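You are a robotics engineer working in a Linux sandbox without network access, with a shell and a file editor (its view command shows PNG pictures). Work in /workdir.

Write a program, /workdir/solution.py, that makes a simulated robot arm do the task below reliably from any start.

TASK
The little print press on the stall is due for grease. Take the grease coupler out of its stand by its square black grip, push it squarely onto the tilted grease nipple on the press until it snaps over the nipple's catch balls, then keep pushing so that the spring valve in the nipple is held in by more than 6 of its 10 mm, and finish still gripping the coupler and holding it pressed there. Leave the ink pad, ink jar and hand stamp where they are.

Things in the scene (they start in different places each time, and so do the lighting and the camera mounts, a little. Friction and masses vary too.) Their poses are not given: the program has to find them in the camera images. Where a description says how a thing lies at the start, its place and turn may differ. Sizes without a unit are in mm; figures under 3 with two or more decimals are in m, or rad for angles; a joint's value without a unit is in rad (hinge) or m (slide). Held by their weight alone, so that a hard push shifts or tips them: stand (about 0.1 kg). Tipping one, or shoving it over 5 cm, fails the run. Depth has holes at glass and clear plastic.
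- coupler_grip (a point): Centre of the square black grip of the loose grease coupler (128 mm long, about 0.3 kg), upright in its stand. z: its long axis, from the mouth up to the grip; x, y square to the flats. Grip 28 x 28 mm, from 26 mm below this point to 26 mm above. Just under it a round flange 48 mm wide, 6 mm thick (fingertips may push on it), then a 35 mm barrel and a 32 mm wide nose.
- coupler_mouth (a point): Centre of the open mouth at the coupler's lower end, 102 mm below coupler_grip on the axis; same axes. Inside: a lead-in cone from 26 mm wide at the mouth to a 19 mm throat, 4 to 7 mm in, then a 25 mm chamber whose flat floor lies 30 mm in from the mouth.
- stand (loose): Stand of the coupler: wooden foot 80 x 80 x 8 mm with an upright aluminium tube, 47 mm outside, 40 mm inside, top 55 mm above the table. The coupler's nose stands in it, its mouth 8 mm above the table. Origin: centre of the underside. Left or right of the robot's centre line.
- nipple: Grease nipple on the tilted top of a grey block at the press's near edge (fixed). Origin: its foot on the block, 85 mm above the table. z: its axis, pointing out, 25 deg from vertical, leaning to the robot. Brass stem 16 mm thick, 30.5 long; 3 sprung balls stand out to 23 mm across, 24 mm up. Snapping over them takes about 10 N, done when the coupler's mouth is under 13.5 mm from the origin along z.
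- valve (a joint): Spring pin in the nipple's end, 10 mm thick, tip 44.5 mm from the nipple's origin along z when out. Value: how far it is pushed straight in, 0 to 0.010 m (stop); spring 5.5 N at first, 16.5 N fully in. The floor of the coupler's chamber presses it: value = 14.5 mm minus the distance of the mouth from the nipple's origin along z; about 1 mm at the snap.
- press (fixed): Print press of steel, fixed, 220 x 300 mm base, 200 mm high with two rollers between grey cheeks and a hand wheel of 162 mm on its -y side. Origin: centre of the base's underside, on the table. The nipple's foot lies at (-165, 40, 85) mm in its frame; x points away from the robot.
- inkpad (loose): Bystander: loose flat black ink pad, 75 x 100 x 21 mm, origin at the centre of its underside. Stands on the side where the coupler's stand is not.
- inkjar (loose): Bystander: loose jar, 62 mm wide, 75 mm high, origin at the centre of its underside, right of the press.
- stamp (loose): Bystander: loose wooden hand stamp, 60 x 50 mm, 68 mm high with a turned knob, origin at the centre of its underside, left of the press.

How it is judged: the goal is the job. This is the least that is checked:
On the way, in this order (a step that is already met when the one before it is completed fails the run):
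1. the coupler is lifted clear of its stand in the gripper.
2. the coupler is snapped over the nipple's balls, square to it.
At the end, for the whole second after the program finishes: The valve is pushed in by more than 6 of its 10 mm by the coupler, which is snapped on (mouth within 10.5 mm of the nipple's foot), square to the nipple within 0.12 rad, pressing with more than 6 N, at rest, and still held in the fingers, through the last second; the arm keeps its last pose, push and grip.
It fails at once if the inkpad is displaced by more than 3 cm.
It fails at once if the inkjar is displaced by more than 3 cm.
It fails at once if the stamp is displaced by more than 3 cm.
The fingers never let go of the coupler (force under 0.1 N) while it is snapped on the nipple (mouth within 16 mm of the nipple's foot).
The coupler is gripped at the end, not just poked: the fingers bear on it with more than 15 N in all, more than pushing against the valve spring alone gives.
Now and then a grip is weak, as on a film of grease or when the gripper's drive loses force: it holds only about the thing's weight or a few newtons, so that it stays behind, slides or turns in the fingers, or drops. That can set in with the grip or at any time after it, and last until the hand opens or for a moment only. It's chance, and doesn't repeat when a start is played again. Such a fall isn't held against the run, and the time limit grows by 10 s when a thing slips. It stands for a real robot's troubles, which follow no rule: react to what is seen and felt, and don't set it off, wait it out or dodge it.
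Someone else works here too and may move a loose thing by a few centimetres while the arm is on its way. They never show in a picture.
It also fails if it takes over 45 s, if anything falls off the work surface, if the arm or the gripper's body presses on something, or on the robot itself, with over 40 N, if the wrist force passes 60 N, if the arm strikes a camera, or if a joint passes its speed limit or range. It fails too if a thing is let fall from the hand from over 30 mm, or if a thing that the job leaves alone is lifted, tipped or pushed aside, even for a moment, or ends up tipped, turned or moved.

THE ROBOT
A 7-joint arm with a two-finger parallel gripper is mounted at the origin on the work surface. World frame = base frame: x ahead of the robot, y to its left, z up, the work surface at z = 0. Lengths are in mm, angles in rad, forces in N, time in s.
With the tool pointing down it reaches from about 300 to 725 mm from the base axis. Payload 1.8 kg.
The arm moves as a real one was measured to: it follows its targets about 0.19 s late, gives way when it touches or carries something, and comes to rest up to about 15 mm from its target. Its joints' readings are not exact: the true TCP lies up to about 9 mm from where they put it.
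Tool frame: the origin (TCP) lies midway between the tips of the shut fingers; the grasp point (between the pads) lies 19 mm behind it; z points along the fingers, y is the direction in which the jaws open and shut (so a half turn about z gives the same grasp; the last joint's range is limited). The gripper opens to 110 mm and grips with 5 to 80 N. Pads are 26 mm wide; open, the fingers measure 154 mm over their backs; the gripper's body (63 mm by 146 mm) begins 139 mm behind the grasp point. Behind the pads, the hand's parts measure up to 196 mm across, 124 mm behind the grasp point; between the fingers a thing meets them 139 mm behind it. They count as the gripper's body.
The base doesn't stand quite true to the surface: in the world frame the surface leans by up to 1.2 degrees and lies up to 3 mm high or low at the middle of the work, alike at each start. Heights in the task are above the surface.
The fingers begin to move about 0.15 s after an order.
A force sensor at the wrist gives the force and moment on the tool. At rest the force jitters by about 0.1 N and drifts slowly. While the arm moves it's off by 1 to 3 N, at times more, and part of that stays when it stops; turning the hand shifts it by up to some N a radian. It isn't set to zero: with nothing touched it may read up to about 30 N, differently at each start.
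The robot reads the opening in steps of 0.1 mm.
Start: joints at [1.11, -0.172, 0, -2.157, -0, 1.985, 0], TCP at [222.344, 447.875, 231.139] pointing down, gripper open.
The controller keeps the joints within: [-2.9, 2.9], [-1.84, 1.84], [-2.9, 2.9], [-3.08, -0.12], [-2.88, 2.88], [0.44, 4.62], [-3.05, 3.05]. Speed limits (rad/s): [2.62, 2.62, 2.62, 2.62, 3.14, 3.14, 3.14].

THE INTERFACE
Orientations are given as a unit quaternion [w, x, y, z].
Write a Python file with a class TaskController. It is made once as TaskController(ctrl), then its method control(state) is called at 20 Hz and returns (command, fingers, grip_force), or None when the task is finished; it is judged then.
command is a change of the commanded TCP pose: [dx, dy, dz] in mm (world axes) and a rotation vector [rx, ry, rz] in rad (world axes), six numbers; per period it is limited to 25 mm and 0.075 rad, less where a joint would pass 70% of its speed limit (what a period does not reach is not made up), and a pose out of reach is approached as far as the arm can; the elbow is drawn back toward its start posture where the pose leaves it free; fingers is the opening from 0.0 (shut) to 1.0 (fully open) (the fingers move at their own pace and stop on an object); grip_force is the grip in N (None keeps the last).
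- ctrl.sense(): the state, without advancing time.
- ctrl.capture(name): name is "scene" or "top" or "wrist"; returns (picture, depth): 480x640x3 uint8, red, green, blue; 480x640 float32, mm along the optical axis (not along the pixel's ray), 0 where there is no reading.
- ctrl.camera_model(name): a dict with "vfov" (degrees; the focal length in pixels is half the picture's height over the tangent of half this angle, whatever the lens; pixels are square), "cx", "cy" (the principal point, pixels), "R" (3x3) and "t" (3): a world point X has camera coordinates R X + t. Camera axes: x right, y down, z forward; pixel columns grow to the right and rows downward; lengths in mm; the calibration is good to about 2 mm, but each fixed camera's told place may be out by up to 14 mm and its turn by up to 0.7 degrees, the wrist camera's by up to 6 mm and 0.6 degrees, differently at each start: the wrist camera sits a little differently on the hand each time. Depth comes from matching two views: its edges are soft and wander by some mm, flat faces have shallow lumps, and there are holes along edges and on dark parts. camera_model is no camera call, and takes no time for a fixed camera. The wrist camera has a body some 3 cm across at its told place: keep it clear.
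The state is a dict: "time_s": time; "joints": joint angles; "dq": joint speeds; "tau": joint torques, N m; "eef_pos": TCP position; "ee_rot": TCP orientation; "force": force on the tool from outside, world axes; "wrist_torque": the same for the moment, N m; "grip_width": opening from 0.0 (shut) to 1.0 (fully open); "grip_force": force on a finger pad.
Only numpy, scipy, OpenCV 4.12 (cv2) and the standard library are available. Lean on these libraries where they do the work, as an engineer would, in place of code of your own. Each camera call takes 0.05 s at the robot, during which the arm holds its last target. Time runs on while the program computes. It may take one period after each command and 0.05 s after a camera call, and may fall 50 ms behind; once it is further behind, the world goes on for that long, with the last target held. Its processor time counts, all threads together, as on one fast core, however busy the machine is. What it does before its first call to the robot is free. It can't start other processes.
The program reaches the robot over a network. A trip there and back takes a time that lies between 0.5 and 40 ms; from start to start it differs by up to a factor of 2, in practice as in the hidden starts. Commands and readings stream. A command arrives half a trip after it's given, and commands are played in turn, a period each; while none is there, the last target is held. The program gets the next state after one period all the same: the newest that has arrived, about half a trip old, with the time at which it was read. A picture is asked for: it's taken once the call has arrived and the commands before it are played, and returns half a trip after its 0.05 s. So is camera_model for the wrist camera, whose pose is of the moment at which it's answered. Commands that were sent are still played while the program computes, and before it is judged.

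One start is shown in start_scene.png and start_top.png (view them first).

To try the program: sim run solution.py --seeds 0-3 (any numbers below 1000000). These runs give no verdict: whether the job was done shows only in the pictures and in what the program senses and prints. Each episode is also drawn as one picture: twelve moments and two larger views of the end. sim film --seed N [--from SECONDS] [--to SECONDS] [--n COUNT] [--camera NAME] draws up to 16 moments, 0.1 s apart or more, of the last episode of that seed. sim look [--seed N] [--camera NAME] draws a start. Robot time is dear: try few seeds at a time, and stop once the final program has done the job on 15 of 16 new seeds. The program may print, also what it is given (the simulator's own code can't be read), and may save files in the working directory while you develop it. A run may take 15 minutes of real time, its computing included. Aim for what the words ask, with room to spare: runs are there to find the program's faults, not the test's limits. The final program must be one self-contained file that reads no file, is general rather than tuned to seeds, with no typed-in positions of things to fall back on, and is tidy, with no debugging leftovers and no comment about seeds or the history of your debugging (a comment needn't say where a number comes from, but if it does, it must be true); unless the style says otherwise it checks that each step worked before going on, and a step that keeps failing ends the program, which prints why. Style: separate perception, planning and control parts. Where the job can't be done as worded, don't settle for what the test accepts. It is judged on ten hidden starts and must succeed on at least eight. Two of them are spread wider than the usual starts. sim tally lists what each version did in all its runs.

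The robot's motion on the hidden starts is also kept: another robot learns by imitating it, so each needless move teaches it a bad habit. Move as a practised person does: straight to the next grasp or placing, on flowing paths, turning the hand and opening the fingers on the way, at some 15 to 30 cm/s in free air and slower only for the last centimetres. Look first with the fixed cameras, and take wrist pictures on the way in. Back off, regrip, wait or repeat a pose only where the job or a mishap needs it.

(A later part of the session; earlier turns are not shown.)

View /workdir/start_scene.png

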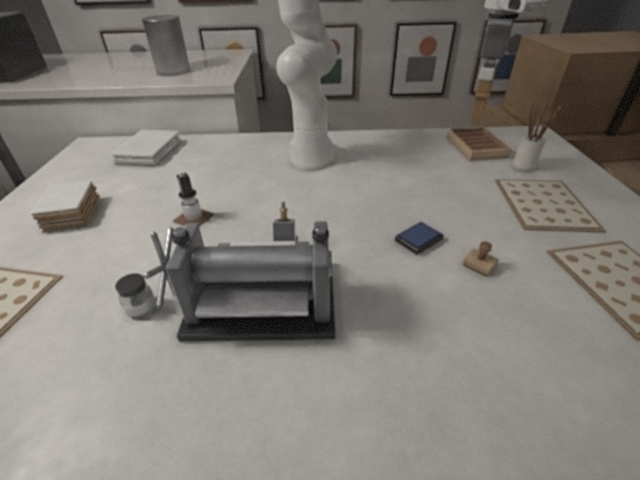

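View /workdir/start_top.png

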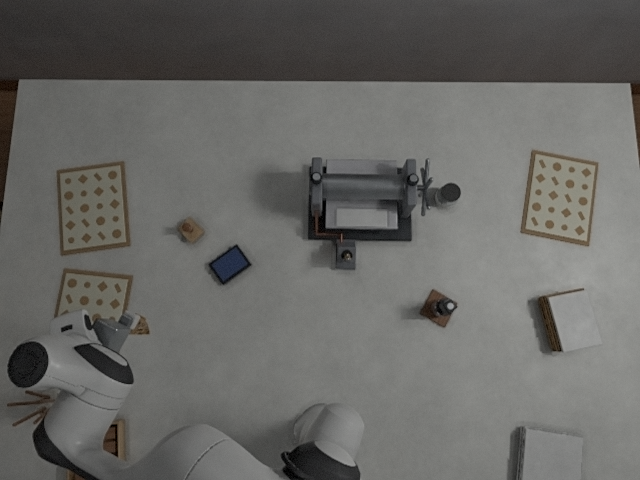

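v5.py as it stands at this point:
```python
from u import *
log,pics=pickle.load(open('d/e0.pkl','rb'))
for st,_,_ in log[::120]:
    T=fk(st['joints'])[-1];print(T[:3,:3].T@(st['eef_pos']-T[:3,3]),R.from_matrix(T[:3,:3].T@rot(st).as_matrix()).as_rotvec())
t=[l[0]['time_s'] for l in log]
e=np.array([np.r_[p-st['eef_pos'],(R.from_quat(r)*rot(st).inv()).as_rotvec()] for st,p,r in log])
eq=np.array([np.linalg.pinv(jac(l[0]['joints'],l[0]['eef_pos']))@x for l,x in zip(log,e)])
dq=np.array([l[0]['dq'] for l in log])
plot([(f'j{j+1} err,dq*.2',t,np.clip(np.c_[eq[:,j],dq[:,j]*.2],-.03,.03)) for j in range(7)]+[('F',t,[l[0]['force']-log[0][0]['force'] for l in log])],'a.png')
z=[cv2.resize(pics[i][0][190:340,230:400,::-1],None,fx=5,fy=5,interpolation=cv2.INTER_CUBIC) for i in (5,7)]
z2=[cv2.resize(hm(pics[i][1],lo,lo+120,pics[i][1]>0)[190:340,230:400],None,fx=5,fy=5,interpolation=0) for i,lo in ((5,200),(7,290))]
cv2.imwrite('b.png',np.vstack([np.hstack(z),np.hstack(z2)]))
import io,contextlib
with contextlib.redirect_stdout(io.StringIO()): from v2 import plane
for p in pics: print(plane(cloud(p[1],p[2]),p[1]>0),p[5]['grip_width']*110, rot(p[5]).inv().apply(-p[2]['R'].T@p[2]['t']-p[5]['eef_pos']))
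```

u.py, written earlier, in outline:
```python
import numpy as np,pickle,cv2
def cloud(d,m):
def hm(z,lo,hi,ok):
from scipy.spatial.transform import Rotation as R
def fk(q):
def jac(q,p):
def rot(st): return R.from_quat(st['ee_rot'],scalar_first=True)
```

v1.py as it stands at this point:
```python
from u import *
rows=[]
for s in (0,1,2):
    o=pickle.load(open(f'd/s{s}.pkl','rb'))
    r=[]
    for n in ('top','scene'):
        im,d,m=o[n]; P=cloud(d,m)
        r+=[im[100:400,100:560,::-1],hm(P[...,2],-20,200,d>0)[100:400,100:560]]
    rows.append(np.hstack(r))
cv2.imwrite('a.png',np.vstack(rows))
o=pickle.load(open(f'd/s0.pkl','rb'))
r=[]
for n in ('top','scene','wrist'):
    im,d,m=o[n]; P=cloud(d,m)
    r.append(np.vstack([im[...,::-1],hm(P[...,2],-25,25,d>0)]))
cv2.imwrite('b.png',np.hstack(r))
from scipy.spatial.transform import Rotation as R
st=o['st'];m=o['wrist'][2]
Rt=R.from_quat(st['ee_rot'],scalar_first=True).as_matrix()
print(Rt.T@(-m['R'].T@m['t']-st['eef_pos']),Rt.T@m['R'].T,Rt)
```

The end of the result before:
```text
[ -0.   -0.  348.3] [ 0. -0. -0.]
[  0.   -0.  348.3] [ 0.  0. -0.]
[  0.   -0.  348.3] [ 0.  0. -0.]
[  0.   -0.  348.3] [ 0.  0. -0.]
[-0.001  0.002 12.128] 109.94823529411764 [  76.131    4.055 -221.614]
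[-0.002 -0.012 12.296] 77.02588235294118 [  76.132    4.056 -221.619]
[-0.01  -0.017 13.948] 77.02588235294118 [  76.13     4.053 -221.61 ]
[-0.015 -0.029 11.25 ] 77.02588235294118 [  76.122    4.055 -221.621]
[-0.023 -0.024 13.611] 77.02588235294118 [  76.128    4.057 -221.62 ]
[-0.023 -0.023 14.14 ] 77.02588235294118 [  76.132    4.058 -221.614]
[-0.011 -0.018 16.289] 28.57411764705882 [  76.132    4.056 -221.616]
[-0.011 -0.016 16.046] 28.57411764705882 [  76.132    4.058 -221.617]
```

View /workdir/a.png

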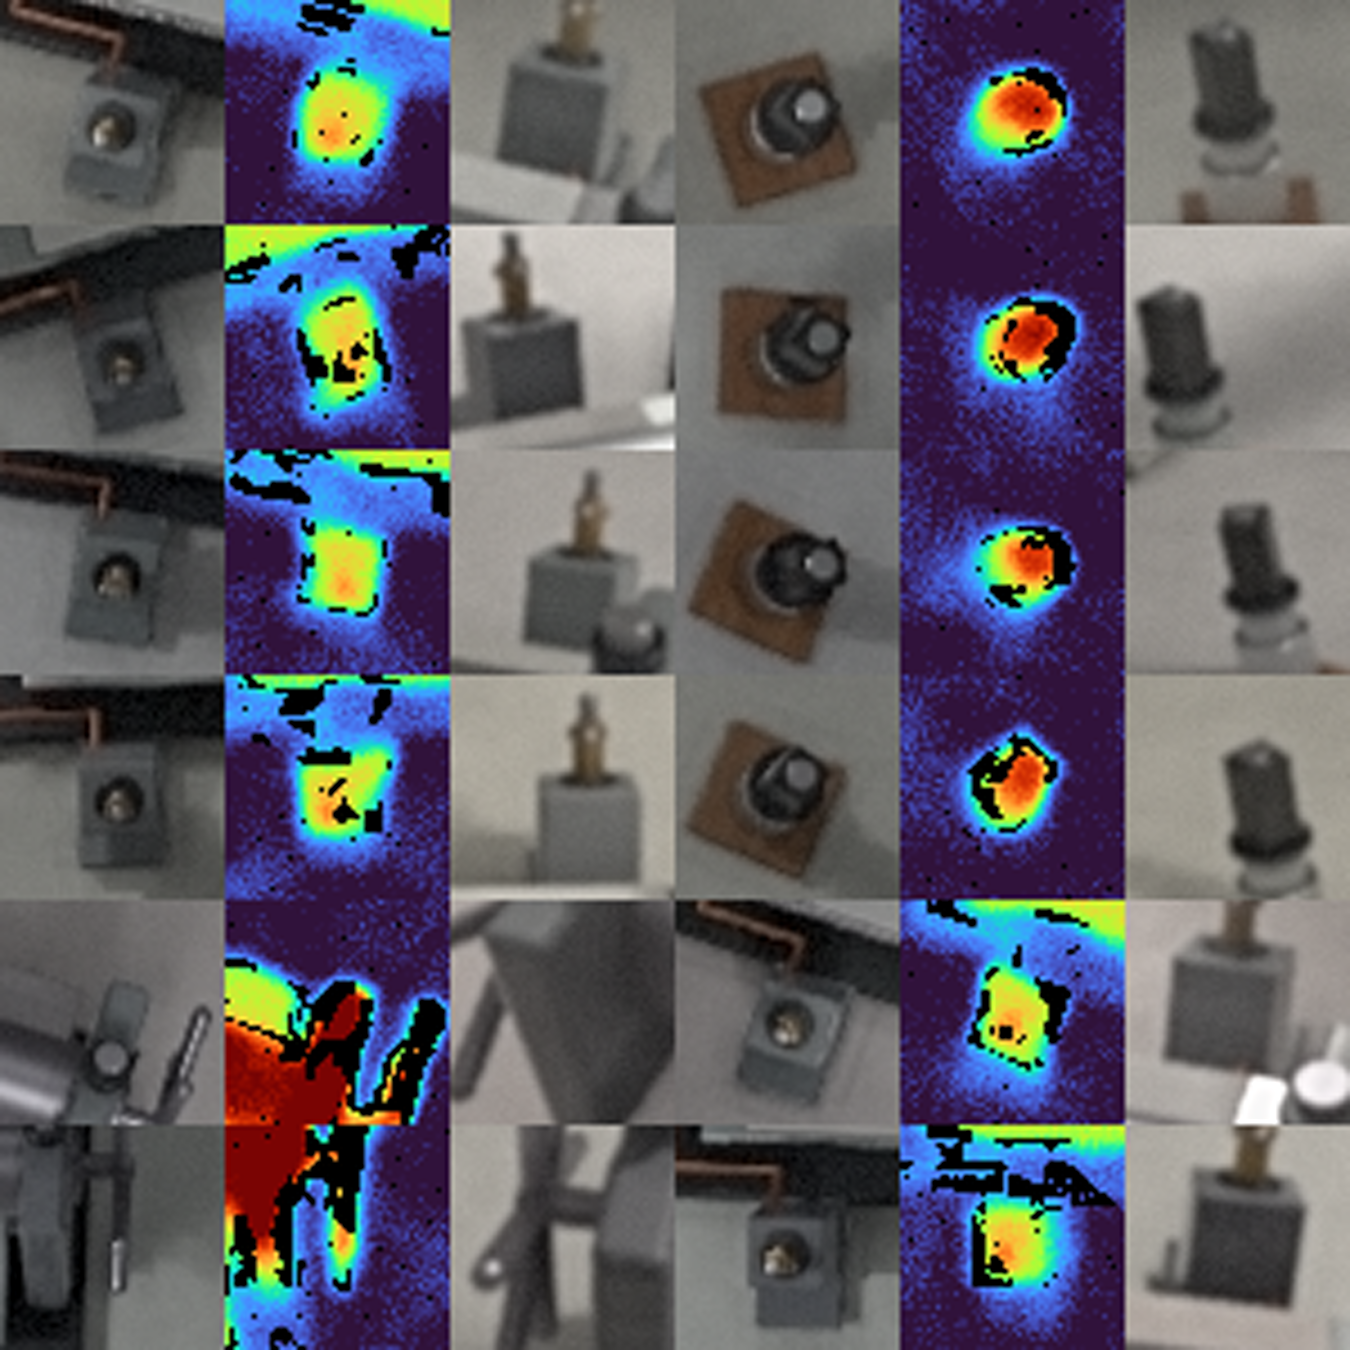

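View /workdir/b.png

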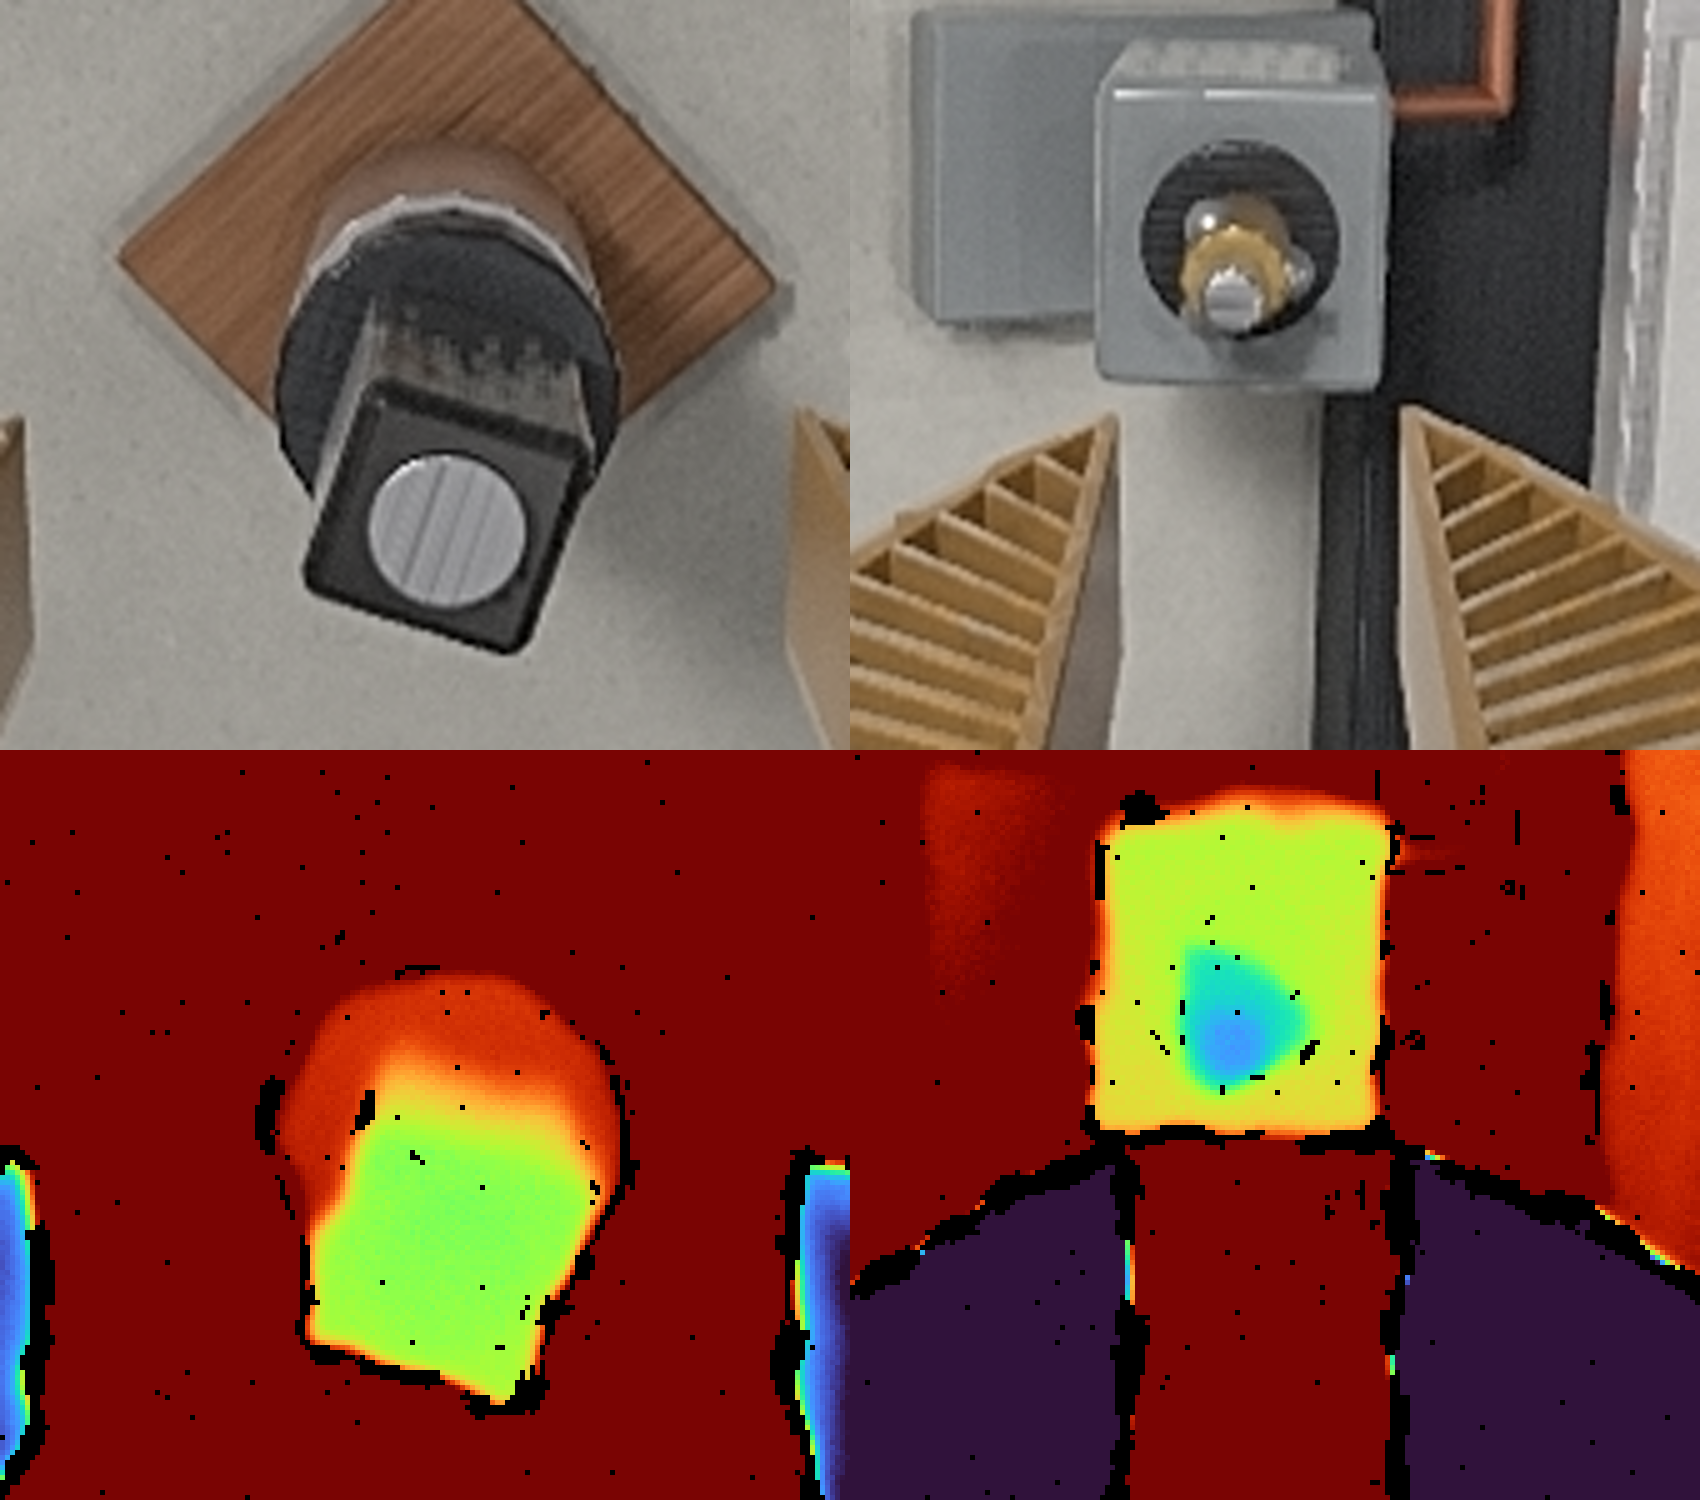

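```bash
cd /workdir; sed -i '/^import io,contextlib/,$d' v5.py; python3 v5.py >/dev/null
cat > v6.py <<'E'
from u import *
T=[]
for s in range(6):
    o=pickle.load(open(f'd/s{s}.pkl','rb'));im,d,m=o['wrist'];st=o['st']
    P=(cloud(d,m)-st['eef_pos'])@rot(st).as_matrix()
    T.append(np.hstack([im[255:345,160:220,::-1],im[255:345,405:465,::-1]]))
    for sg in (-1,1):
        k=(d>0)&(d<260)&(P[...,1]*sg>0)
        out=[]
        for z in (-100,-80,-60,-40,-25):
            kk=k&(abs(P[...,2]-z)<5);Q=P[kk];x0=np.percentile(Q[:,0],75)
            out+=[x0,np.median(Q[(Q[:,0]<x0-7)&(Q[:,0]>x0-16),1])]
        print(s,sg,np.round(out[::2],1),np.round(out[1::2],1))
    if s==0:
        k=(d>0)&(d<260);a=np.full((900,1800,3),255,np.uint8)
        for p,c in zip(P[k],im[k]):
            cv2.circle(a,(int(550+p[1]*5),int(100-p[2]*5)),0,c[::-1].tolist());cv2.circle(a,(int(1450+np.sign(p[1])*160+p[0]*5),int(100-p[2]*5)),0,c[::-1].tolist())
b=cv2.resize(np.vstack([np.hstack(T[:3]),np.hstack(T[3:])]),None,fx=5,fy=5,interpolation=cv2.INTER_CUBIC)
cv2.imwrite('b.png',np.vstack([a,b]))
E
python3 v6.py
```

View /workdir/a.png

View /workdir/b.png

```text
0 -1 [8.1 7.8 7.5 6.5 6.3] [-53.4 -53.5 -54.  -53.7 -53.8]
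0 1 [8.8 8.6 8.2 7.6 7.2] [56.1 56.2 55.9 55.5 55.6]
1 -1 [8.6 8.3 8.1 7.1 7. ] [-59.8 -59.4 -60.4 -60.  -59.1]
1 1 [9.  9.  8.4 7.8 7.7] [50.7 50.6 50.4 50.8 51.1]
2 -1 [6.8 6.8 6.7 5.9 6.1] [-55.  -55.  -55.1 -54.6 -54.7]
2 1 [6.4 6.3 6.1 5.6 5.4] [55.5 55.4 55.5 55.9 55.8]
3 -1 [11.8 11.5 11.1 10.6 10.3] [-55.2 -55.6 -55.4 -55.4 -55.5]
3 1 [12.1 11.9 11.7 10.9 10.8] [54.4 54.6 54.5 54.6 54.3]
4 -1 [12.7 12.7 12.3 11.9 11.1] [-55.1 -54.7 -54.4 -54.9 -55.3]
4 1 [13.9 13.4 13.3 12.6 12.1] [54.1 54.1 54.2 54.5 54.9]
5 -1 [16.1 16.1 15.6 15.3 15. ] [-54.3 -53.8 -54.3 -54.1 -53.9]
5 1 [15.7 15.3 15.4 14.5 14.6] [55.7 56.  55.6 55.5 55.9]
```

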